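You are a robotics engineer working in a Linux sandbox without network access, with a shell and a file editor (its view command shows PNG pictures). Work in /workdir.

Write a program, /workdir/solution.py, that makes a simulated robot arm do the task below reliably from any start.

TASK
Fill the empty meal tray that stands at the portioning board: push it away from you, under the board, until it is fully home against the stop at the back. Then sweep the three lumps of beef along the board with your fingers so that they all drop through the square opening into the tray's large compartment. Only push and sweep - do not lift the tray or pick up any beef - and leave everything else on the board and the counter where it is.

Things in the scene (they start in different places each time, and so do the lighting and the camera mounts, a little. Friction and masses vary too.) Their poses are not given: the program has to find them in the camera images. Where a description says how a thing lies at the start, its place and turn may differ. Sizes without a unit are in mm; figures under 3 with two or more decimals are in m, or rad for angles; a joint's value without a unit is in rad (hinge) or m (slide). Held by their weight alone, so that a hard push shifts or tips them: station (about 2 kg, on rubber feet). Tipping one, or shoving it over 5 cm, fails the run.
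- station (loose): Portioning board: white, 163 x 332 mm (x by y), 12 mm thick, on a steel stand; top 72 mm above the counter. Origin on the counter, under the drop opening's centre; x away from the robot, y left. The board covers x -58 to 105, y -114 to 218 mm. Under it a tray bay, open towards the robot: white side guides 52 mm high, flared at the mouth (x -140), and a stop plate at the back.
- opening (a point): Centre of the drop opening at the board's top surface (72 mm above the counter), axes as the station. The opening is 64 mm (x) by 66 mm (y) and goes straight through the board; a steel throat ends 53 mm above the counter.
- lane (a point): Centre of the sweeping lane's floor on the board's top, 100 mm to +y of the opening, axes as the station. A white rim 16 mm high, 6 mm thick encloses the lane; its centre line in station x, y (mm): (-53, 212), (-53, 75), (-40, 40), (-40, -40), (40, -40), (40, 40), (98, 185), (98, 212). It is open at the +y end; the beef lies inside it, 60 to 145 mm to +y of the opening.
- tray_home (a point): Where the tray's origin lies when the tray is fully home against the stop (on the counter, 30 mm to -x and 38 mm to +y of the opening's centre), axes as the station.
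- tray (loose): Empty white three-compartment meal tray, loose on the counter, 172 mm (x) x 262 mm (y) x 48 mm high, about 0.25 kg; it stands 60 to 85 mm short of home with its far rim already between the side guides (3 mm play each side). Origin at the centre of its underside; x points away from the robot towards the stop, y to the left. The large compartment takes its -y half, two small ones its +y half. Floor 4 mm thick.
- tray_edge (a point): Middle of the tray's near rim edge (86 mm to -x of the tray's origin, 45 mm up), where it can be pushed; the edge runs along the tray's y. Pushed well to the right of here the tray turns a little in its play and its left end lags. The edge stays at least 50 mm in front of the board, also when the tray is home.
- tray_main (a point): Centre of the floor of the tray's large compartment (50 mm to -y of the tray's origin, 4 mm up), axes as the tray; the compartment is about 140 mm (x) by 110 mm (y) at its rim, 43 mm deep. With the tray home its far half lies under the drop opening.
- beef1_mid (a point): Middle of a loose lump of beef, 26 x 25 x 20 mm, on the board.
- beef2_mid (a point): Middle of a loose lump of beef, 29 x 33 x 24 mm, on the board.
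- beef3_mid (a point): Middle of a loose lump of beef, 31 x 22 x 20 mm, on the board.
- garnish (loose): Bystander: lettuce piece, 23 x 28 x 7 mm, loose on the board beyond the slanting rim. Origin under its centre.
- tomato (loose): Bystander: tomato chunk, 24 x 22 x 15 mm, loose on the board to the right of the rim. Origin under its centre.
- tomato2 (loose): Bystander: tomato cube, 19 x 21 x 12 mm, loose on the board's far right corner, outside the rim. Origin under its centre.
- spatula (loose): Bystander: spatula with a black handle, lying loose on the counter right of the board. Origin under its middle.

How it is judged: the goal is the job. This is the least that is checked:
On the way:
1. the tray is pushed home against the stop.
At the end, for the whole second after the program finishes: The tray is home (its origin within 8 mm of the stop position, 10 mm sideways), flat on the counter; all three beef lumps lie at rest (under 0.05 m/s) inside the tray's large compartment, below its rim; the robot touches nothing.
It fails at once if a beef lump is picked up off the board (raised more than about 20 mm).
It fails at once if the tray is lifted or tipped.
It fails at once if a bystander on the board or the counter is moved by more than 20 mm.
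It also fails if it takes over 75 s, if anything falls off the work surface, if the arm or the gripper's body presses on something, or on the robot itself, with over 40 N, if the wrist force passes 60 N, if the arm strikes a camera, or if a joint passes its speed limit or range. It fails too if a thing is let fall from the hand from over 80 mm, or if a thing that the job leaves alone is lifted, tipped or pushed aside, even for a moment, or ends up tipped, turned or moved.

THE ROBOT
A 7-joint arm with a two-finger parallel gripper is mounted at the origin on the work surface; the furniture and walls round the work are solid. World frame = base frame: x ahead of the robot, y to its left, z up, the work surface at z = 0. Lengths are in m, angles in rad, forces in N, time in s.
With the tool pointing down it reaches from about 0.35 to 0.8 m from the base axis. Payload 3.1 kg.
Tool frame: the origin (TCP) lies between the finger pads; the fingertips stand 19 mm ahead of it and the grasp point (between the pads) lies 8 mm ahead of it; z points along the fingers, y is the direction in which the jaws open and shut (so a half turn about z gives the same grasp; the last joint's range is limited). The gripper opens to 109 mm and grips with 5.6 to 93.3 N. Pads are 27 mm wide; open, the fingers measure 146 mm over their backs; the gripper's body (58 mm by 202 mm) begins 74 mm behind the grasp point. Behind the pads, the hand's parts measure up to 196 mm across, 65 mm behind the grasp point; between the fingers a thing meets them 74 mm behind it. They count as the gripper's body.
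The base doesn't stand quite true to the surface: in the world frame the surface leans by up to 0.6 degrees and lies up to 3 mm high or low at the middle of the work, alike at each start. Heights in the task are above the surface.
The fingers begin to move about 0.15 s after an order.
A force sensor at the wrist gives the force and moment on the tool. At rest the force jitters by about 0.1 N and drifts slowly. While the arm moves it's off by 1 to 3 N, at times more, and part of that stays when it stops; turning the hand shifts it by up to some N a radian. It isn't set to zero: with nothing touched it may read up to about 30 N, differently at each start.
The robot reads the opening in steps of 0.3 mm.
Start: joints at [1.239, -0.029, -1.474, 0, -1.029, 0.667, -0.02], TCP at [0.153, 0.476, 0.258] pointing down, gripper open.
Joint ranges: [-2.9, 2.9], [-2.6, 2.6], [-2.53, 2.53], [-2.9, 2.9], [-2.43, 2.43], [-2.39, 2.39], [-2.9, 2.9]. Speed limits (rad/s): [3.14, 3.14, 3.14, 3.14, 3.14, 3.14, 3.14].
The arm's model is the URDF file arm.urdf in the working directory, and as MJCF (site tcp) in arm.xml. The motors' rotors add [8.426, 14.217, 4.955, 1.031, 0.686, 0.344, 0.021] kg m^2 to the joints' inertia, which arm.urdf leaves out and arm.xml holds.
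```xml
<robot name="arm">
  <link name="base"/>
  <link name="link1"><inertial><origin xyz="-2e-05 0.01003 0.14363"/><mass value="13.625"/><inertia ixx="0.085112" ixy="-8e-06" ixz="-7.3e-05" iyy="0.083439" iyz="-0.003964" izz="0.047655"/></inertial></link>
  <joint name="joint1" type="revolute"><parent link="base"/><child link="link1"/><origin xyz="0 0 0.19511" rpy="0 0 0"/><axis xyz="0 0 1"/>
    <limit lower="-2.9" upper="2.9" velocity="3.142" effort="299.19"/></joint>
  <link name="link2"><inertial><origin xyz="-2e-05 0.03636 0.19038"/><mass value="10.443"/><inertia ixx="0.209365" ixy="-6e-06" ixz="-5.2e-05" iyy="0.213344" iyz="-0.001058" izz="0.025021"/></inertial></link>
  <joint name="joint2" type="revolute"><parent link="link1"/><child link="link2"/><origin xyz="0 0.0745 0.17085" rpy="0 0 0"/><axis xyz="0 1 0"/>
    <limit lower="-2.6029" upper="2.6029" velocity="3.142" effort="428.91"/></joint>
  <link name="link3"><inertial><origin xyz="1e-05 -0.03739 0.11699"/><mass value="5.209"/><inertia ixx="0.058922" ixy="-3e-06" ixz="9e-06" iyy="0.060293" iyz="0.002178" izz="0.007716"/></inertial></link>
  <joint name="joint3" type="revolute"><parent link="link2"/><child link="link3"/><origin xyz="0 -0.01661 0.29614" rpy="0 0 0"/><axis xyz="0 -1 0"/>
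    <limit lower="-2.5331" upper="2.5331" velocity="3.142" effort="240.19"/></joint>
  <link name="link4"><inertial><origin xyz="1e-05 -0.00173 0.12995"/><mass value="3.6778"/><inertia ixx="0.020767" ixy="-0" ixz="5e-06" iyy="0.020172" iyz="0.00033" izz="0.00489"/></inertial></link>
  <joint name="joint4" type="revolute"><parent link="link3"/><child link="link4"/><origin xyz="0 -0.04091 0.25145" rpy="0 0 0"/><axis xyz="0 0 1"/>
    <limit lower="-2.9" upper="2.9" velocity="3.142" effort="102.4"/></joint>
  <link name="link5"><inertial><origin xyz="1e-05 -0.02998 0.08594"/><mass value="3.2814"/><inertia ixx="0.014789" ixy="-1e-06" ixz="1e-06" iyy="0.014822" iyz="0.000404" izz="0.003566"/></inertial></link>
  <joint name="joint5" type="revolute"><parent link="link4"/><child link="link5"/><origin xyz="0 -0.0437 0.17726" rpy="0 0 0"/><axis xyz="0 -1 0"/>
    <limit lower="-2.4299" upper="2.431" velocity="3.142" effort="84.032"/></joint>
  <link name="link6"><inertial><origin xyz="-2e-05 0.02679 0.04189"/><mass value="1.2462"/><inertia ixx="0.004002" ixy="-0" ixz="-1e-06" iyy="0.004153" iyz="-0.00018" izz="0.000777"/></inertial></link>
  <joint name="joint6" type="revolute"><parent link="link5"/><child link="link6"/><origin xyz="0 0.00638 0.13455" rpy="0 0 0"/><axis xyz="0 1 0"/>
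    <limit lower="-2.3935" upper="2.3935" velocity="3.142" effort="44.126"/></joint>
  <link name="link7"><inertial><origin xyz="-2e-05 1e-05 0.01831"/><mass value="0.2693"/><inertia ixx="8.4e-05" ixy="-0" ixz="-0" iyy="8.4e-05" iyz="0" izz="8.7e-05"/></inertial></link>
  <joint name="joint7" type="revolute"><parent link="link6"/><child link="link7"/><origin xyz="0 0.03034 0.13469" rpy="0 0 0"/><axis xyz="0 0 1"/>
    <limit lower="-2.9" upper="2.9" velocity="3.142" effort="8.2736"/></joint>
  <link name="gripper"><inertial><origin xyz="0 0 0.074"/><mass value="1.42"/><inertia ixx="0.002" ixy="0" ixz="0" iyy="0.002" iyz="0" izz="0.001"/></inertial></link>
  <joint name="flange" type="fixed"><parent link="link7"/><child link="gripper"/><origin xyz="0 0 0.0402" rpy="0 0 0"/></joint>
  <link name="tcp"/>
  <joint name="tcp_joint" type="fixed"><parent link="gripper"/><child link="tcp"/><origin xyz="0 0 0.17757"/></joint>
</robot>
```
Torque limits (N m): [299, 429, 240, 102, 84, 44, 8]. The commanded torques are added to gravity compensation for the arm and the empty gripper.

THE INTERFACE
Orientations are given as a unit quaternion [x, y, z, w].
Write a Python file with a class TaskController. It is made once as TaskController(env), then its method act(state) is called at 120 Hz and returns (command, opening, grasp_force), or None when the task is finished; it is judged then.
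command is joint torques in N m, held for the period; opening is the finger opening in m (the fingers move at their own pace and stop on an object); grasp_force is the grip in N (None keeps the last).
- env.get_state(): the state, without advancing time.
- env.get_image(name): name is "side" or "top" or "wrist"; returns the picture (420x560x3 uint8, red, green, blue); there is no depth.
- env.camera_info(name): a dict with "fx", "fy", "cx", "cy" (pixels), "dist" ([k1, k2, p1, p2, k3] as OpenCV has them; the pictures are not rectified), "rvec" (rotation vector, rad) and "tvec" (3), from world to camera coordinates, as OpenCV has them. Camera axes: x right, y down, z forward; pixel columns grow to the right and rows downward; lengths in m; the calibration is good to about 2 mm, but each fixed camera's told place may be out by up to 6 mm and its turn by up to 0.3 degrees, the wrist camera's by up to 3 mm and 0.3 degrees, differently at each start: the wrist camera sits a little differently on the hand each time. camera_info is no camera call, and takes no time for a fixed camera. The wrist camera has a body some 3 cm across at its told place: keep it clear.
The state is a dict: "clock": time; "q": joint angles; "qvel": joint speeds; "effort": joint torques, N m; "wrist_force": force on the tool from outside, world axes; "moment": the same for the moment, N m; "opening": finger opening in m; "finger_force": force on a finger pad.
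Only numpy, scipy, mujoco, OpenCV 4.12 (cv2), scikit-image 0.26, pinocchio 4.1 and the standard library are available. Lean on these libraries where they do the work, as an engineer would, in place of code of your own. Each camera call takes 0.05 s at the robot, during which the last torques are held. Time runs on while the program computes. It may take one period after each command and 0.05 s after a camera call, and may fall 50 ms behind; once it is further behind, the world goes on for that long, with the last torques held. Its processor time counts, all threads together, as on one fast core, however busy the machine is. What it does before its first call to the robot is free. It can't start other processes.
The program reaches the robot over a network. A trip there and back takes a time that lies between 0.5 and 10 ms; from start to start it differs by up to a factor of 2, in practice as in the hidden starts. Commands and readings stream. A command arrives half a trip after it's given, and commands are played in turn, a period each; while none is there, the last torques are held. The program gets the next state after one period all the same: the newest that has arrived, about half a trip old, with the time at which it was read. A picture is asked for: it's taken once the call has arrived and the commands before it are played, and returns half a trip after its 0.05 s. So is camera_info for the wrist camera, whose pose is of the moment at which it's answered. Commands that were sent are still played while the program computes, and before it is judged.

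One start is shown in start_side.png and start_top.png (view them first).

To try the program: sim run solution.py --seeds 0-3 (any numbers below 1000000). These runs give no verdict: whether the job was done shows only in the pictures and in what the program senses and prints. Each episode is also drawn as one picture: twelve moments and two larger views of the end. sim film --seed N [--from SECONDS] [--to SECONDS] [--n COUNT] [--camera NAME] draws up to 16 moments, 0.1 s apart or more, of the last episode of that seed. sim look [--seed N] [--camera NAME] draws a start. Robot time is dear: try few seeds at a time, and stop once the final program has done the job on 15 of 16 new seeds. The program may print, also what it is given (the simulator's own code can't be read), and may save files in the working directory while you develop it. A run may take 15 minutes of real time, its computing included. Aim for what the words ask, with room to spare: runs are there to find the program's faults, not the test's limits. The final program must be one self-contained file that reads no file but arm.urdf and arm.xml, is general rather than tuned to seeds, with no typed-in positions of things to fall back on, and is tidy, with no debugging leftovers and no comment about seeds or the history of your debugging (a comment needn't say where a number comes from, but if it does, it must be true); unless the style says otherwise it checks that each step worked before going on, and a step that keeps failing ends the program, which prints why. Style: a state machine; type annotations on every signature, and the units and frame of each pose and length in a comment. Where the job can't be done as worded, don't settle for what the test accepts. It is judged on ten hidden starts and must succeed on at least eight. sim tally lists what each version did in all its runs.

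```bash
cd /workdir; ls -la; cat arm.xml; sim --help; nproc
```

View /workdir/start_side.png

View /workdir/start_top.png

```text
total 636
drwxr-xr-x  3 agent agent   4096 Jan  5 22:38 .
drwxr-xr-x 23 root  root    4096 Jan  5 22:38 ..
-rw-r--r--  1 agent agent   3497 Jan  1  1970 arm.urdf
-rw-r--r--  1 agent agent   2431 Jan  1  1970 arm.xml
drwxr-xr-x  2 agent agent   4096 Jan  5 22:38 pics
-rw-r--r--  1 agent agent 331573 Jan  1  1970 start_side.png
-rw-r--r--  1 agent agent 295775 Jan  1  1970 start_top.png
<mujoco model="arm">
  <compiler angle="radian" eulerseq="XYZ"/>
  <worldbody>
    <body name="link1" pos="0 0 0.19511" euler="0 0 0">
      <joint name="joint1" axis="0 0 1" range="-2.9 2.9" armature="8.43"/>
      <inertial pos="-2e-05 0.01003 0.14363" mass="13.625" fullinertia="0.085112 0.083439 0.047655 -8e-06 -7.3e-05 -0.003964"/>
      <body name="link2" pos="0 0.0745 0.17085" euler="0 0 0">
        <joint name="joint2" axis="0 1 0" range="-2.6029 2.6029" armature="14.2"/>
        <inertial pos="-2e-05 0.03636 0.19038" mass="10.443" fullinertia="0.209365 0.213344 0.025021 -6e-06 -5.2e-05 -0.001058"/>
        <body name="link3" pos="0 -0.01661 0.29614" euler="0 0 0">
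          <joint name="joint3" axis="0 -1 0" range="-2.5331 2.5331" armature="4.96"/>
          <inertial pos="1e-05 -0.03739 0.11699" mass="5.209" fullinertia="0.058922 0.060293 0.007716 -3e-06 9e-06 0.002178"/>
          <body name="link4" pos="0 -0.04091 0.25145" euler="0 0 0">
            <joint name="joint4" axis="0 0 1" range="-2.9 2.9" armature="1.03"/>
            <inertial pos="1e-05 -0.00173 0.12995" mass="3.6778" fullinertia="0.020767 0.020172 0.00489 -0 5e-06 0.00033"/>
            <body name="link5" pos="0 -0.0437 0.17726" euler="0 0 0">
              <joint name="joint5" axis="0 -1 0" range="-2.4299 2.431" armature="0.686"/>
              <inertial pos="1e-05 -0.02998 0.08594" mass="3.2814" fullinertia="0.014789 0.014822 0.003566 -1e-06 1e-06 0.000404"/>
              <body name="link6" pos="0 0.00638 0.13455" euler="0 0 0">
                <joint name="joint6" axis="0 1 0" range="-2.3935 2.3935" armature="0.344"/>
                <inertial pos="-2e-05 0.02679 0.04189" mass="1.2462" fullinertia="0.004002 0.004153 0.000777 -0 -1e-06 -0.00018"/>
                <body name="link7" pos="0 0.03034 0.13469" euler="0 0 0">
                  <joint name="joint7" axis="0 0 1" range="-2.9 2.9" armature="0.0209"/>
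                  <inertial pos="-2e-05 1e-05 0.01831" mass="0.2693" fullinertia="8.4e-05 8.4e-05 8.7e-05 -0 -0 0"/>
                  <body name="gripper" pos="0 0 0.0402" euler="0 0 0">
                    <inertial pos="0 0 0.074" mass="1.42" diaginertia="0.002 0.002 0.001"/>
                    <site name="tcp" pos="0 0 0.17757"/>
                  </body>
                </body>
              </body>
            </body>
          </body>
        </body>
      </body>
    </body>
  </worldbody>
</mujoco>usage: sim [-h] {run,look,film,tally} ...

positional arguments:
  {run,look,film,tally}

options:
  -h, --help            show this help message and exit
4
```

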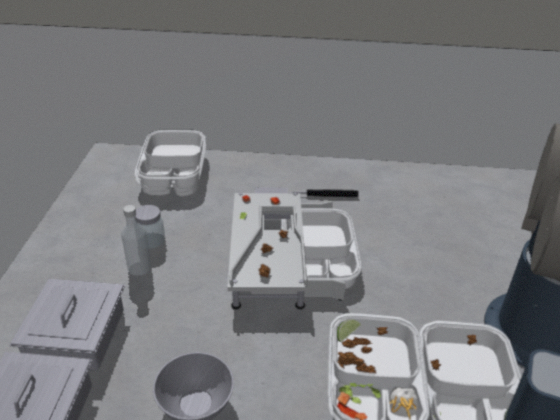

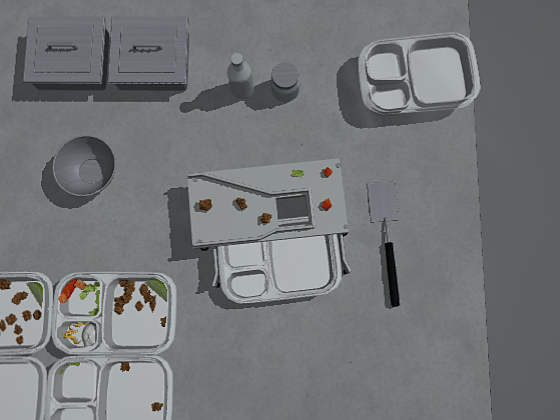

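```bash
cd /workdir; for c in run look film tally; do sim $c --help; done; python -c "import matplotlib; print(1)"; python -V
cat > probe.py <<'E'
import numpy as np, pickle, time, os
class TaskController:
    def __init__(s, env):
        s.env=env; s.n=0
    def act(s, st):
        s.n+=1
        if s.n==2:
            d={n:(s.env.get_image(n), s.env.camera_info(n)) for n in ("top","side","wrist")}
            d['st']=st
            os.makedirs('dat',exist_ok=True)
            pickle.dump(d,open('dat/p_%d.pkl'%(time.time()*1000),'wb'))
            print(st,{n:d[n][1] for n in ("top","side","wrist")})
            return None
        return np.zeros(7),0.1,None
E
sim run probe.py --seeds 0-5; ls . dat pics
```

```text
usage: sim run [-h] [--seeds SEEDS] [--film] program

positional arguments:
  program

options:
  -h, --help     show this help message and exit
  --seeds SEEDS
  --film
usage: sim look [-h] [--seed SEED] [--camera CAMERA]

options:
  -h, --help       show this help message and exit
  --seed SEED
  --camera CAMERA
usage: sim film [-h] [--seed SEED] [--from START] [--to STOP] [--n N]
                [--camera CAMERA]

options:
  -h, --help       show this help message and exit
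  --seed SEED
  --from START
  --to STOP
  --n N
  --camera CAMERA
usage: sim tally [-h] [program]

positional arguments:
  program

options:
  -h, --help  show this help message and exit
Python 3.13.15
seed 0: ran (1.46 s)
  peaks (forces smoothed over 0.04 s; joint_speed as a share of its limit): {'wrist_N': 2.41, 'joint_speed': 0.04}
  printed:
    {'clock': 0.0083, 'q': array([ 1.23895459e+00, -2.15355601e-02, -1.48684120e+00,  1.17948046e-03,
           -1.03230115e+00,  6.67044658e-01, -1.99995791e-02]), 'qvel': array([-2.70883548e-04, -1.61834044e-04, -2.65193696e-04,  8.17859269e-04,
           -1.69312887e-03,  3.20825006e-04, -8.82207288e-05]), 'effort': array([ 2.68252433e-01, -4.79402167e+01,  4.95778175e+01, -2.58488722e+00,
            3.93969367e+00,  8.14092767e-02,  1.36195227e-02]), 'wrist_force': array([  4.29533963,   8.45781483, -14.13293122]), 'moment': array([ 0.37081287, -0.04932398,  0.0995396 ]), 'finger_force': 0.0, 'opening': 0.10931199999999999} {'top': {'fx': 616.1986164547175, 'fy': 616.1986164547175, 'cx': 287.97794687863694, 'cy': 204.46264458948912, 'dist': array([0.01237785, 0.        , 0.        , 0.        , 0.        ]), 'rvec': array([ 2.12343649, -2.11619175,  0.22184548]), 'tvec': array([-0.19209993,  0.5729698 ,  1.27754079])}, 'side': {'fx': 567.7994048903716, 'fy': 567.7994048903716, 'cx': 279.27123773814924, 'cy': 215.6347536773215, 'dist': array([-0.01740474,  0.        ,  0.        ,  0.        ,  0.        ]), 'rvec': array([ 0.10622076, -2.74949575,  1.40508983]), 'tvec': array([0.5301931 , 0.21227149, 1.15682088])}, 'wrist': {'fx': 300.6672975168549, 'fy': 300.6672975168549, 'cx': 273.01214756415203, 'cy': 206.40731558057038, 'dist': array([-0.05932128,  0.        ,  0.        ,  0.        ,  0.        ]), 'rvec': array([-2.82407911,  0.44301161,  0.06754464]), 'tvec': array([0.02145682, 0.4369285 , 0.54891145])}}
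seed 1: ran (1.47 s)
  peaks (forces smoothed over 0.04 s; joint_speed as a share of its limit): {'wrist_N': 2.39, 'joint_speed': 0.04}
  printed:
    {'clock': 0.0083, 'q': array([ 1.23895144e+00, -2.15374395e-02, -1.48684388e+00,  1.17886153e-03,
           -1.03230231e+00,  6.67042499e-01, -1.99988449e-02]), 'qvel': array([-4.45790879e-04,  4.65331923e-04, -3.60339574e-04, -4.31840426e-06,
           -3.34754826e-04, -1.98243786e-04,  2.27889339e-04]), 'effort': array([ 2.69112283e-01, -4.79303738e+01,  4.95849697e+01, -2.58691002e+00,
            3.93044814e+00,  8.48794573e-02,  4.51680397e-03]), 'wrist_force': array([ 1.34056833, -8.16071204, -3.82377298]), 'moment': array([ 0.01189299, -0.04933093,  0.09319174]), 'finger_force': 0.0, 'opening': 0.10931199999999999} {'top': {'fx': 616.1986164547175, 'fy': 616.1986164547175, 'cx': 287.97794687863694, 'cy': 204.46264458948912, 'dist': array([0.01237785, 0.        , 0.        , 0.        , 0.        ]), 'rvec': array([ 2.11498755, -2.15390129,  0.20020024]), 'tvec': array([-0.19737714,  0.54474328,  1.28583735])}, 'side': {'fx': 567.7994048903716, 'fy': 567.7994048903716, 'cx': 279.27123773814924, 'cy': 215.6347536773215, 'dist': array([-0.01740474,  0.        ,  0.        ,  0.        ,  0.        ]), 'rvec': array([ 0.08678957, -2.77089038,  1.39035001]), 'tvec': array([0.53087171, 0.20777513, 1.18512509])}, 'wrist': {'fx': 300.6672975168549, 'fy': 300.6672975168549, 'cx': 273.01214756415203, 'cy': 206.40731558057038, 'dist': array([-0.05932128,  0.        ,  0.        ,  0.        ,  0.        ]), 'rvec': array([-2.82404165,  0.44300716,  0.06755661]), 'tvec': array([0.02145861, 0.43690514, 0.54891084])}}
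seed 2: ran (1.47 s)
  peaks (forces smoothed over 0.04 s; joint_speed as a share of its limit): {'wrist_N': 2.39, 'joint_speed': 0.04}
  printed:
    {'clock': 0.0083, 'q': array([ 1.23895332e+00, -2.15359844e-02, -1.48684424e+00,  1.17851650e-03,
           -1.03230321e+00,  6.67043204e-01, -2.00010337e-02]), 'qvel': array([ 9.84259008e-05,  3.12681396e-04, -4.71062542e-04,  4.27360917e-04,
            5.73669583e-04,  4.55433809e-04, -6.76814160e-04]), 'effort': array([ 2.61321495e-01, -4.79343953e+01,  4.95824385e+01, -2.58639956e+00,
            3.93025287e+00,  8.74025787e-02, -4.29492436e-03]), 'wrist_force': array([ -0.37951249,  -3.06294552, -12.17503573]), 'moment': array([-0.05151867, -0.16681314,  0.04984273]), 'finger_force': 0.0, 'opening': 0.10931199999999999} {'top': {'fx': 616.1986164547175, 'fy': 616.1986164547175, 'cx': 287.97794687863694, 'cy': 204.46264458948912, 'dist': array([0.01237785, 0.        , 0.        , 0.        , 0.        ]), 'rvec': array([ 2.08789489, -2.14967247,  0.20829151]), 'tvec': array([-0.18581313,  0.56405034,  1.30781699])}, 'side': {'fx': 567.7994048903716, 'fy': 567.7994048903716, 'cx': 279.27123773814924, 'cy': 215.6347536773215, 'dist': array([-0.01740474,  0.        ,  0.        ,  0.        ,  0.        ]), 'rvec': array([ 0.09555394, -2.75698234,  1.37580201]), 'tvec': array([0.5590345 , 0.2006939 , 1.16800613])}, 'wrist': {'fx': 300.6672975168549, 'fy': 300.6672975168549, 'cx': 273.01214756415203, 'cy': 206.40731558057038, 'dist': array([-0.05932128,  0.        ,  0.        ,  0.        ,  0.        ]), 'rvec': array([-2.82404165,  0.44300716,  0.06755661]), 'tvec': array([0.02146046, 0.43690553, 0.54891004])}}
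seed 3: ran (1.47 s)
  peaks (forces smoothed over 0.04 s; joint_speed as a share of its limit): {'wrist_N': 2.39, 'joint_speed': 0.04}
  printed:
    {'clock': 0.0083, 'q': array([ 1.23895147e+00, -2.15347476e-02, -1.48684453e+00,  1.17694961e-03,
           -1.03230287e+00,  6.67043170e-01, -1.99986460e-02]), 'qvel': array([-3.40996155e-04,  3.17112734e-04,  4.20136539e-04,  8.36799140e-04,
            6.93120593e-04,  4.57121072e-04,  8.37742272e-05]), 'effort': array([ 2.73420480e-01, -4.79383558e+01,  4.95718940e+01, -2.58406488e+00,
            3.92448763e+00,  8.01520709e-02, -4.95660879e-03]), 'wrist_force': array([4.12557356, 0.16022615, 0.16763886]), 'moment': array([-0.01116808, -0.0434533 ,  0.03496437]), 'finger_force': 0.0, 'opening': 0.10931199999999999} {'top': {'fx': 616.1986164547175, 'fy': 616.1986164547175, 'cx': 287.97794687863694, 'cy': 204.46264458948912, 'dist': array([0.01237785, 0.        , 0.        , 0.        , 0.        ]), 'rvec': array([ 2.11366859, -2.13960808,  0.19737025]), 'tvec': array([-0.19579304,  0.55844986,  1.30703675])}, 'side': {'fx': 567.7994048903716, 'fy': 567.7994048903716, 'cx': 279.27123773814924, 'cy': 215.6347536773215, 'dist': array([-0.01740474,  0.        ,  0.        ,  0.        ,  0.        ]), 'rvec': array([ 0.18295835, -2.77222428,  1.38052009]), 'tvec': array([0.53205778, 0.22560933, 1.16267051])}, 'wrist': {'fx': 300.6672975168549, 'fy': 300.6672975168549, 'cx': 273.01214756415203, 'cy': 206.40731558057038, 'dist': array([-0.05932128,  0.        ,  0.        ,  0.        ,  0.        ]), 'rvec': array([-2.82404165,  0.44300716,  0.06755661]), 'tvec': array([0.02145973, 0.43690508, 0.54891087])}}
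seed 4: ran (1.47 s)
  peaks (forces smoothed over 0.04 s; joint_speed as a share of its limit): {'wrist_N': 2.39, 'joint_speed': 0.04}
  printed:
    {'clock': 0.0083, 'q': array([ 1.23895352e+00, -2.15339823e-02, -1.48684437e+00,  1.17904716e-03,
           -1.03230299e+00,  6.67043344e-01, -1.99996154e-02]), 'qvel': array([ 0.00016459,  0.00032591, -0.00022514, -0.00042172,  0.00029172,
            0.00105036, -0.00011295]), 'effort': array([ 2.73228822e-01, -4.79475758e+01,  4.95708288e+01, -2.57788346e+00,
            3.92340009e+00,  8.10845705e-02,  6.38594688e-03]), 'wrist_force': array([-9.94495603, -0.67960931, -3.02458236]), 'moment': array([-0.06599247,  0.28268411,  0.11273489]), 'finger_force': 0.0, 'opening': 0.10931199999999999} {'top': {'fx': 616.1986164547175, 'fy': 616.1986164547175, 'cx': 287.97794687863694, 'cy': 204.46264458948912, 'dist': array([0.01237785, 0.        , 0.        , 0.        , 0.        ]), 'rvec': array([ 2.0867103 , -2.15365361,  0.22806355]), 'tvec': array([-0.19402024,  0.58244948,  1.26690243])}, 'side': {'fx': 567.7994048903716, 'fy': 567.7994048903716, 'cx': 279.27123773814924, 'cy': 215.6347536773215, 'dist': array([-0.01740474,  0.        ,  0.        ,  0.        ,  0.        ]), 'rvec': array([ 0.17921698, -2.75952064,  1.40804535]), 'tvec': array([0.53695755, 0.25026445, 1.17113671])}, 'wrist': {'fx': 300.6672975168549, 'fy': 300.6672975168549, 'cx': 273.01214756415203, 'cy': 206.40731558057038, 'dist': array([-0.05932128,  0.        ,  0.        ,  0.        ,  0.        ]), 'rvec': array([-2.82404165,  0.44300716,  0.06755661]), 'tvec': array([0.02145767, 0.4369051 , 0.54891098])}}
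seed 5: ran (1.47 s)
  peaks (forces smoothed over 0.04 s; joint_speed as a share of its limit): {'wrist_N': 2.39, 'joint_speed': 0.04}
  printed:
    {'clock': 0.0083, 'q': array([ 1.23895290e+00, -2.15340670e-02, -1.48684295e+00,  1.18048189e-03,
           -1.03230282e+00,  6.67043926e-01, -2.00004963e-02]), 'qvel': array([-5.56538133e-04,  4.95429020e-04, -1.08238160e-03, -9.29842314e-04,
           -5.51062707e-05, -5.93087084e-04, -4.84446796e-04]), 'effort': array([ 2.60967221e-01, -4.79315715e+01,  4.95702160e+01, -2.58638105e+00,
            3.92884066e+00,  7.77796971e-02, -3.28789575e-03]), 'wrist_force': array([  1.7421172 , -10.06080067,  -2.01686289]), 'moment': array([-0.64215923, -0.04053732, -0.39715688]), 'finger_force': 0.0, 'opening': 0.10931199999999999} {'top': {'fx': 616.1986164547175, 'fy': 616.1986164547175, 'cx': 287.97794687863694, 'cy': 204.46264458948912, 'dist': array([0.01237785, 0.        , 0.        , 0.        , 0.        ]), 'rvec': array([ 2.07490625, -2.15431247,  0.22726252]), 'tvec': array([-0.18448077,  0.57132588,  1.29931248])}, 'side': {'fx': 567.7994048903716, 'fy': 567.7994048903716, 'cx': 279.27123773814924, 'cy': 215.6347536773215, 'dist': array([-0.01740474,  0.        ,  0.        ,  0.        ,  0.        ]), 'rvec': array([ 0.06487538, -2.77368507,  1.37397542]), 'tvec': array([0.54236081, 0.18327801, 1.17050853])}, 'wrist': {'fx': 300.6672975168549, 'fy': 300.6672975168549, 'cx': 273.01214756415203, 'cy': 206.40731558057038, 'dist': array([-0.05932128,  0.        ,  0.        ,  0.        ,  0.        ]), 'rvec': array([-2.82404165,  0.44300716,  0.06755661]), 'tvec': array([0.02146094, 0.43690556, 0.54890995])}}
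seed 0 drawn, picture: /workdir/pics/film_6_0.png
seed 1 drawn, picture: /workdir/pics/film_6_1.png
seed 2 drawn, picture: /workdir/pics/film_6_2.png
seed 3 drawn, picture: /workdir/pics/film_6_3.png
seed 4 drawn, picture: /workdir/pics/film_6_4.png
seed 5 drawn, picture: /workdir/pics/film_6_5.png
6 run
.:
arm.urdf
arm.xml
dat
pics
probe.py
start_side.png
start_top.png

dat:
p_1799188712752.pkl
p_1799188712803.pkl
p_1799188712909.pkl
p_1799188714518.pkl
p_1799188717795.pkl
p_1799188717876.pkl

pics:
film_6_0.png
film_6_1.png
film_6_2.png
film_6_3.png
film_6_4.png
film_6_5.png
Traceback (most recent call last):
  File "<string>", line 1, in <module>
    import matplotlib; print(1)
    ^^^^^^^^^^^^^^^^^
ModuleNotFoundError: No module named 'matplotlib'
```

```bash
cd /workdir; cat > v.py <<'E'
import pickle,glob,cv2,numpy as np,mujoco
np.set_printoptions(precision=4,suppress=True)
D=[pickle.load(open(f,'rb')) for f in sorted(glob.glob('dat/p_*'))]
cv2.imwrite('a.png',np.vstack([np.hstack([d['top'][0] for d in D[i:i+3]]) for i in (0,3)])[...,::-1])
d=D[0]
up=lambda im,k:cv2.resize(im,None,fx=k,fy=k,interpolation=cv2.INTER_CUBIC)
cv2.imwrite('b.png',np.vstack([up(d['wrist'][0],2),up(d['top'][0][120:330,140:420],4)])[...,::-1])
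m=mujoco.MjModel.from_xml_path('arm.xml');dd=mujoco.MjData(m);dd.qpos[:]=d['st']['q'];mujoco.mj_forward(m,dd)
R=dd.site_xmat[0].reshape(3,3);p=dd.site_xpos[0];print(R,p,dd.qfrc_bias)
for n in ('top','side','wrist'):
    c=d[n][1];Rc=cv2.Rodrigues(c['rvec'])[0];pc=-Rc.T@c['tvec'];print(n,pc)
print(R.T@(pc-p),R.T@Rc.T)
E
python v.py
```

View /workdir/a.png

View /workdir/b.png

View /workdir/pics/film_6_0.png

```text
[[-0.3066 -0.9518 -0.0086]
 [-0.9516  0.3067 -0.0214]
 [ 0.023   0.0016 -0.9997]] [0.1505 0.4692 0.2472] [  0.     -48.1495  49.5165  -2.6519   3.8862   0.1008  -0.    ]
top [ 0.3077 -0.1902  1.3632]
side [0.4639 0.8598 0.8804]
wrist [0.1566 0.5527 0.4033]
[-0.0777  0.0201 -0.1579] [[-0.0002  0.9656  0.2601]
 [-1.     -0.0004  0.0009]
 [ 0.001  -0.2601  0.9656]]
```

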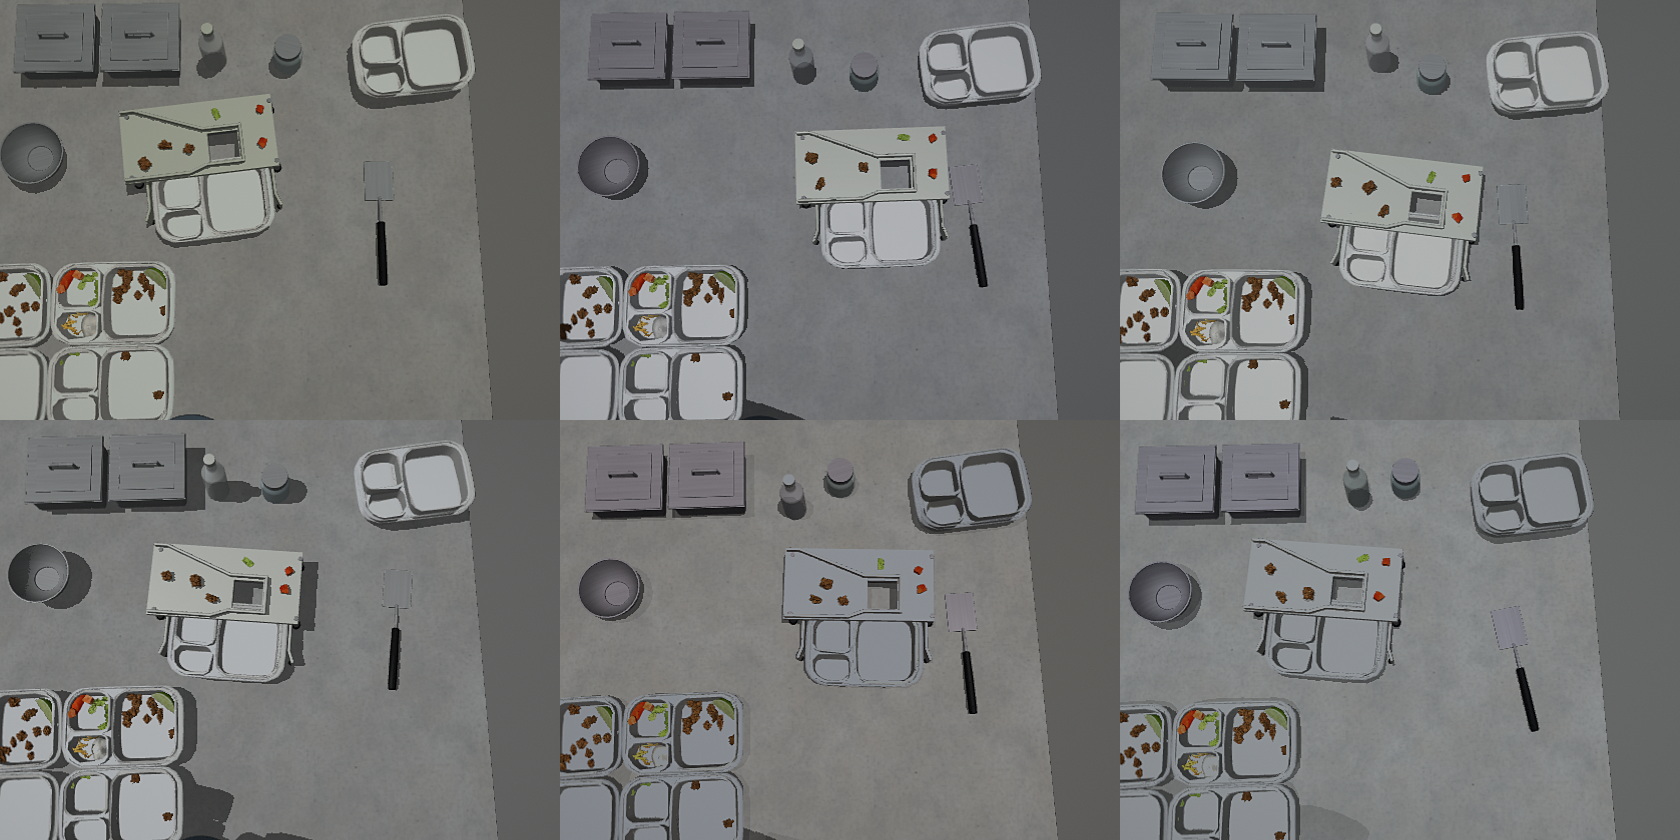

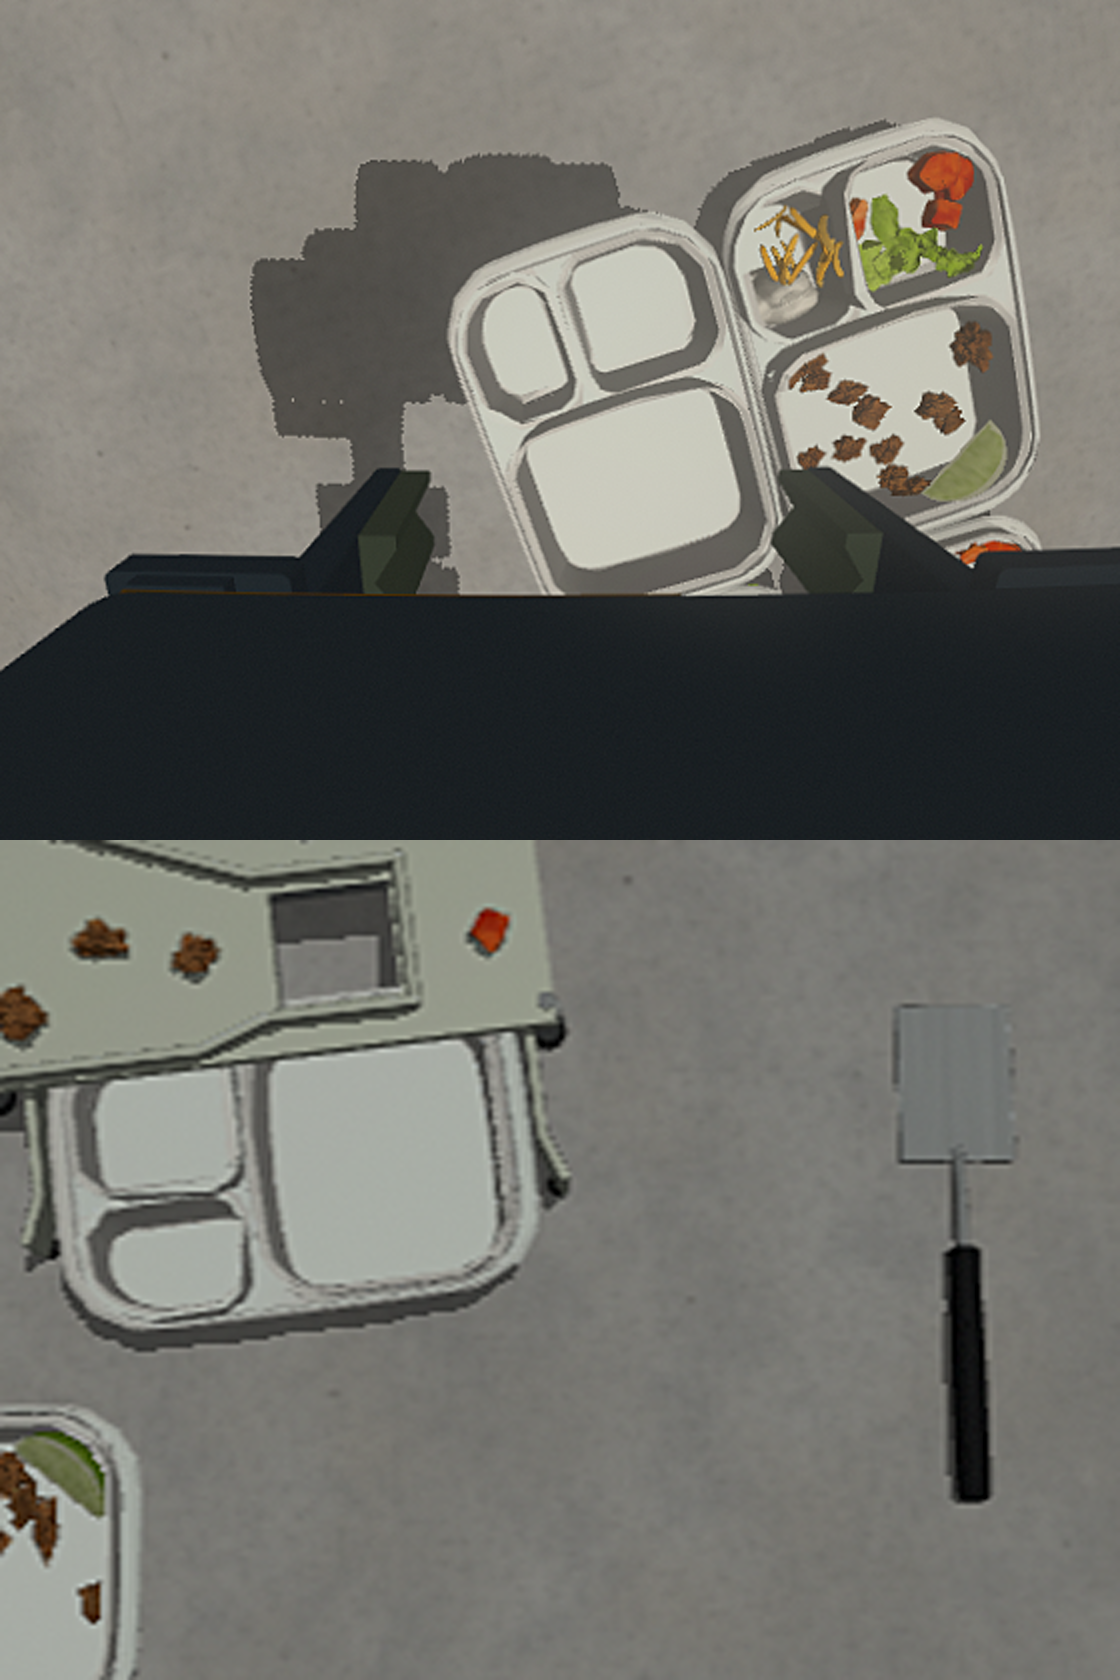

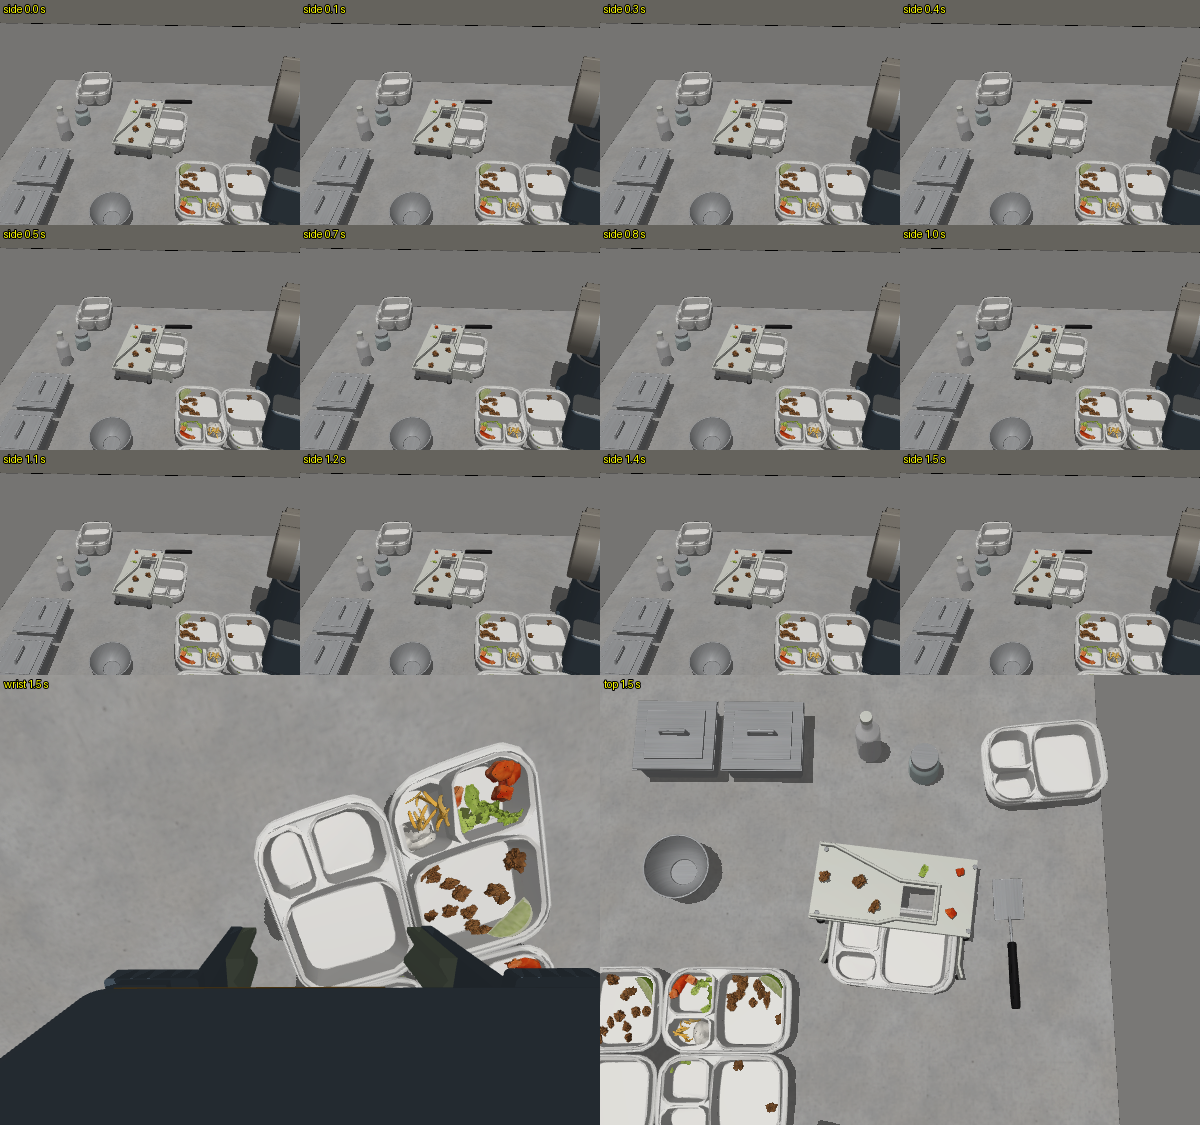

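```bash
cd /workdir; cat > base.py <<'E'
from __future__ import annotations
import cv2, mujoco, numpy as np
from scipy.spatial.transform import Rotation
cv2.setNumThreads(1)
DT=1/120
def rz(a): 
    c,s=np.cos(a),np.sin(a); return np.array([[c,-s,0],[s,c,0],[0,0,1.]])
class View:
    def __init__(s,img,info):
        s.img=img; s.info=info; s.R=cv2.Rodrigues(np.asarray(info['rvec'],float))[0]; s.c=-s.R.T@info['tvec']
    def project(s,P):
        i=s.info; p=(P-s.c)@s.R.T; u=p[...,:2]/p[...,2:]
        u=u*(1+i['dist'][0]*(u*u).sum(-1,keepdims=True))
        return u*[i['fx'],i['fy']]+[i['cx'],i['cy']]
    def sample(s,P):
        return cv2.remap(s.img,s.project(P).astype(np.float32),None,cv2.INTER_LINEAR,borderMode=cv2.BORDER_REPLICATE)
def coarse(v):
    res=.002;n=400;g=(np.arange(n)-n/2)*res;X,Y=np.meshgrid(g+.575,g)
    flat=np.log(v.sample(np.dstack([X,Y,X*0+.072])).astype(np.float32)+20)
    out=[]
    for yaw in np.radians(np.arange(-30,30.1,1.)):
        im=cv2.warpAffine(flat,cv2.getRotationMatrix2D((n/2,n/2),np.degrees(yaw),1),(n,n),borderMode=cv2.BORDER_REPLICATE)
        G=[]
        for d in ((1,0),(0,1)):
            e=cv2.Sobel(im,cv2.CV_32F,*d,scale=1/8); e=np.sqrt(cv2.transform(e*e,np.ones((1,3))/3)); G.append(e/(e+.03))
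        sc=0
        for (x0,x1,y0,y1) in ((-.058,.105,-.114,.218),(-.032,.032,-.033,.033)):
            a=cv2.blur(G[0],(1,int((y1-y0)/res)|1)); b=cv2.blur(G[1],(int((x1-x0)/res)|1,1))
            for m,x,y in ((a,x0,(y0+y1)/2),(a,x1,(y0+y1)/2),(b,(x0+x1)/2,y0),(b,(x0+x1)/2,y1)):
                sc=sc+np.roll(m,(-round(y/res),-round(x/res)),(0,1))/8
        _,mx,_,(i,j)=cv2.minMaxLoc(sc)
        cv2.circle(sc,(i,j),10,0,-1)
        out.append((mx,rz(yaw)@[g[i],g[j],0]+[.575,0,0],yaw,sc.max()))
        yield
    b=max(out,key=lambda t:t[0])
    return b[:3]+(max(o[3] for o in out),)
def run(g):
    try:
        while True: next(g)
    except StopIteration as e: return e.value
class Arm:
    def __init__(s,st):
        s.m=mujoco.MjModel.from_xml_path('arm.xml'); s.d=mujoco.MjData(s.m)
        s.q=st['q'].copy(); s.qd=np.zeros(7); s.I=np.zeros(7)
        s.pos,R,_=s.fk(s.q); s.yaw=np.arctan2(-R[1,0],-R[0,0])
    def fk(s,q):
        s.d.qpos[:]=q; mujoco.mj_kinematics(s.m,s.d); mujoco.mj_comPos(s.m,s.d)
        J=np.zeros((6,7)); mujoco.mj_jacSite(s.m,s.d,J[:3],J[3:],0)
        return s.d.site_xpos[0].copy(),s.d.site_xmat[0].reshape(3,3).copy(),J
    def step(s,st):
        Rd=rz(s.yaw)@np.diag([-1.,1,-1])
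        p,R,J=s.fk(s.q)
        w=Rotation.from_matrix(Rd@R.T).as_rotvec(); w[:2]=np.clip(w[:2],-3e-4,3e-4)
        Ji=J.T@np.linalg.inv(J@J.T+1e-6*np.eye(6))
        z=np.zeros(7); z[3]=-s.q[3]*4*DT
        dq=Ji@(np.r_[s.pos-p,w]-J@z)+z
        qd=dq/DT; qdd=np.clip((qd-s.qd)/DT,-10,10); s.q=s.q+dq; s.qd=qd
        s.tcp,s.R,_=s.fk(st['q'])
        s.d.qvel[:]=0; mujoco.mj_forward(s.m,s.d)
        e=s.q-st['q']-qd*2*DT
        s.I+=e*DT
        a=qdd+400*e+32*(qd-st['qvel'])+1800*s.I
        tau=np.zeros(7); mujoco.mj_mulM(s.m,s.d,tau,a)
        return tau
E
cat > t.py <<'E'
from base import *
import pickle,glob,time
for f in sorted(glob.glob('dat/p_*')):
    d=pickle.load(open(f,'rb'));t=time.time();print(run(coarse(View(*d['top']))),time.time()-t)
E
python t.py
cat base.py > probe2.py; cat >> probe2.py <<'E'
import pickle,time
class TaskController:
    def __init__(s,env):
        s.env=env; s.st=env.get_state(); s.arm=Arm(s.st); s.g=s.main(); s.open=.109; s.log=[]; s.views=[]
    def act(s,st):
        s.st=st
        try: next(s.g)
        except StopIteration:
            pickle.dump(dict(log=s.log,views=s.views,c=s.c),open('dat/q_%d.pkl'%(time.time()*1000),'wb')); return None
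        tau=s.arm.step(st)
        s.log.append(dict(st,tau=tau,qr=s.arm.q,qdr=s.arm.qd,ref=s.arm.pos,tcp=s.arm.tcp))
        return tau,s.open,10.
    def move(s,p,yaw,T):
        p0,y0=s.arm.pos,s.arm.yaw;n=int(T/DT)
        for k in range(1,n+1):
            u=k/n;u=u**3*(10-15*u+6*u*u); s.arm.pos=p0+(p-p0)*u; s.arm.yaw=y0+(yaw-y0)*u; yield
        for k in range(50): yield
    def snap(s,n):
        s.views.append((n,s.env.get_image(n),s.env.camera_info(n),s.st))
        for k in range(10): yield
    def main(s):
        yield from s.snap('top')
        s.c=yield from coarse(View(*s.views[0][1:3])); _,o,yaw,_=s.c; print(s.c,s.st['clock'])
        W=lambda *p:o+rz(yaw)@p
        s.open=.012
        yield from s.move(W(-.10,.05,.22),yaw,2.5); yield from s.snap('wrist')
        yield from s.move(W(.0,.0,.23),yaw+np.pi/2,1.6); yield from s.snap('wrist')
        yield from s.move(W(.0,.12,.23),yaw-np.pi/2,2.8); yield from s.snap('wrist')
        yield from s.move(W(.0,.16,.14),yaw-np.pi/2,1); yield from s.snap('wrist');yield from s.snap('side');yield from s.snap('top')
        s.open=0
        yield from s.move(W(.0,.02,.14),yaw-np.pi/2,2.5); yield from s.snap('wrist');yield from s.snap('side')
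E
sim run probe2.py --seeds 2-5
```

```text
(0.7455642223358154, array([ 0.67010852, -0.06892293,  0.        ]), np.float64(0.12217304763960307), np.float32(0.5865139)) 0.23524260520935059
(0.7550888061523438, array([ 0.62036925, -0.30725499,  0.        ]), np.float64(0.017453292519943295), np.float32(0.6203615)) 0.22954225540161133
(0.810113251209259, array([ 0.56532336, -0.22650908,  0.        ]), np.float64(-0.12217304763960307), np.float32(0.60729414)) 0.2149064540863037
(0.7984301447868347, array([ 0.62736033, -0.11409819,  0.        ]), np.float64(-0.10471975511965978), np.float32(0.6196733)) 0.22545504570007324
(0.7338268160820007, array([ 0.62625548, -0.28307044,  0.        ]), np.float64(-0.05235987755982989), np.float32(0.6276871)) 0.2053844928741455
(0.7003292441368103, array([ 0.65279378, -0.08258407,  0.        ]), np.float64(-0.10471975511965978), np.float32(0.59706366)) 0.21541714668273926
seed 2: ran (15.56 s, 0.05 s of it while the program computed)
  peaks (forces smoothed over 0.04 s; joint_speed as a share of its limit): {'wrist_N': 3.05, 'joint_speed': 0.71}
  printed:
    (0.7983500361442566, array([ 0.62736033, -0.11409819,  0.        ]), np.float64(-0.10471975511965978), np.float32(0.6193983)) 0.6417
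seed 3: ran (15.52 s)
  peaks (forces smoothed over 0.04 s; joint_speed as a share of its limit): {'wrist_N': 3.18, 'joint_speed': 0.71}
  printed:
    (0.754146933555603, array([ 0.62033434, -0.3052553 ,  0.        ]), np.float64(0.017453292519943295), np.float32(0.61895716)) 0.6417
seed 4: ran (15.56 s, 0.05 s of it while the program computed)
  peaks (forces smoothed over 0.04 s; joint_speed as a share of its limit): {'wrist_N': 3.1, 'joint_speed': 0.71}
  printed:
    (0.701558530330658, array([ 0.65279378, -0.08258407,  0.        ]), np.float64(-0.10471975511965978), np.float32(0.60137135)) 0.6417
seed 5: ran (15.56 s, 0.05 s of it while the program computed)
  peaks (forces smoothed over 0.04 s; joint_speed as a share of its limit): {'wrist_N': 3.15, 'joint_speed': 0.71}
  printed:
    (0.7350641489028931, array([ 0.62625548, -0.28307044,  0.        ]), np.float64(-0.05235987755982989), np.float32(0.62757134)) 0.6417
seed 2 drawn, picture: /workdir/pics/film_10_2.png
seed 3 drawn, picture: /workdir/pics/film_10_3.png
seed 4 drawn, picture: /workdir/pics/film_10_4.png
seed 5 drawn, picture: /workdir/pics/film_10_5.png
4 run
```

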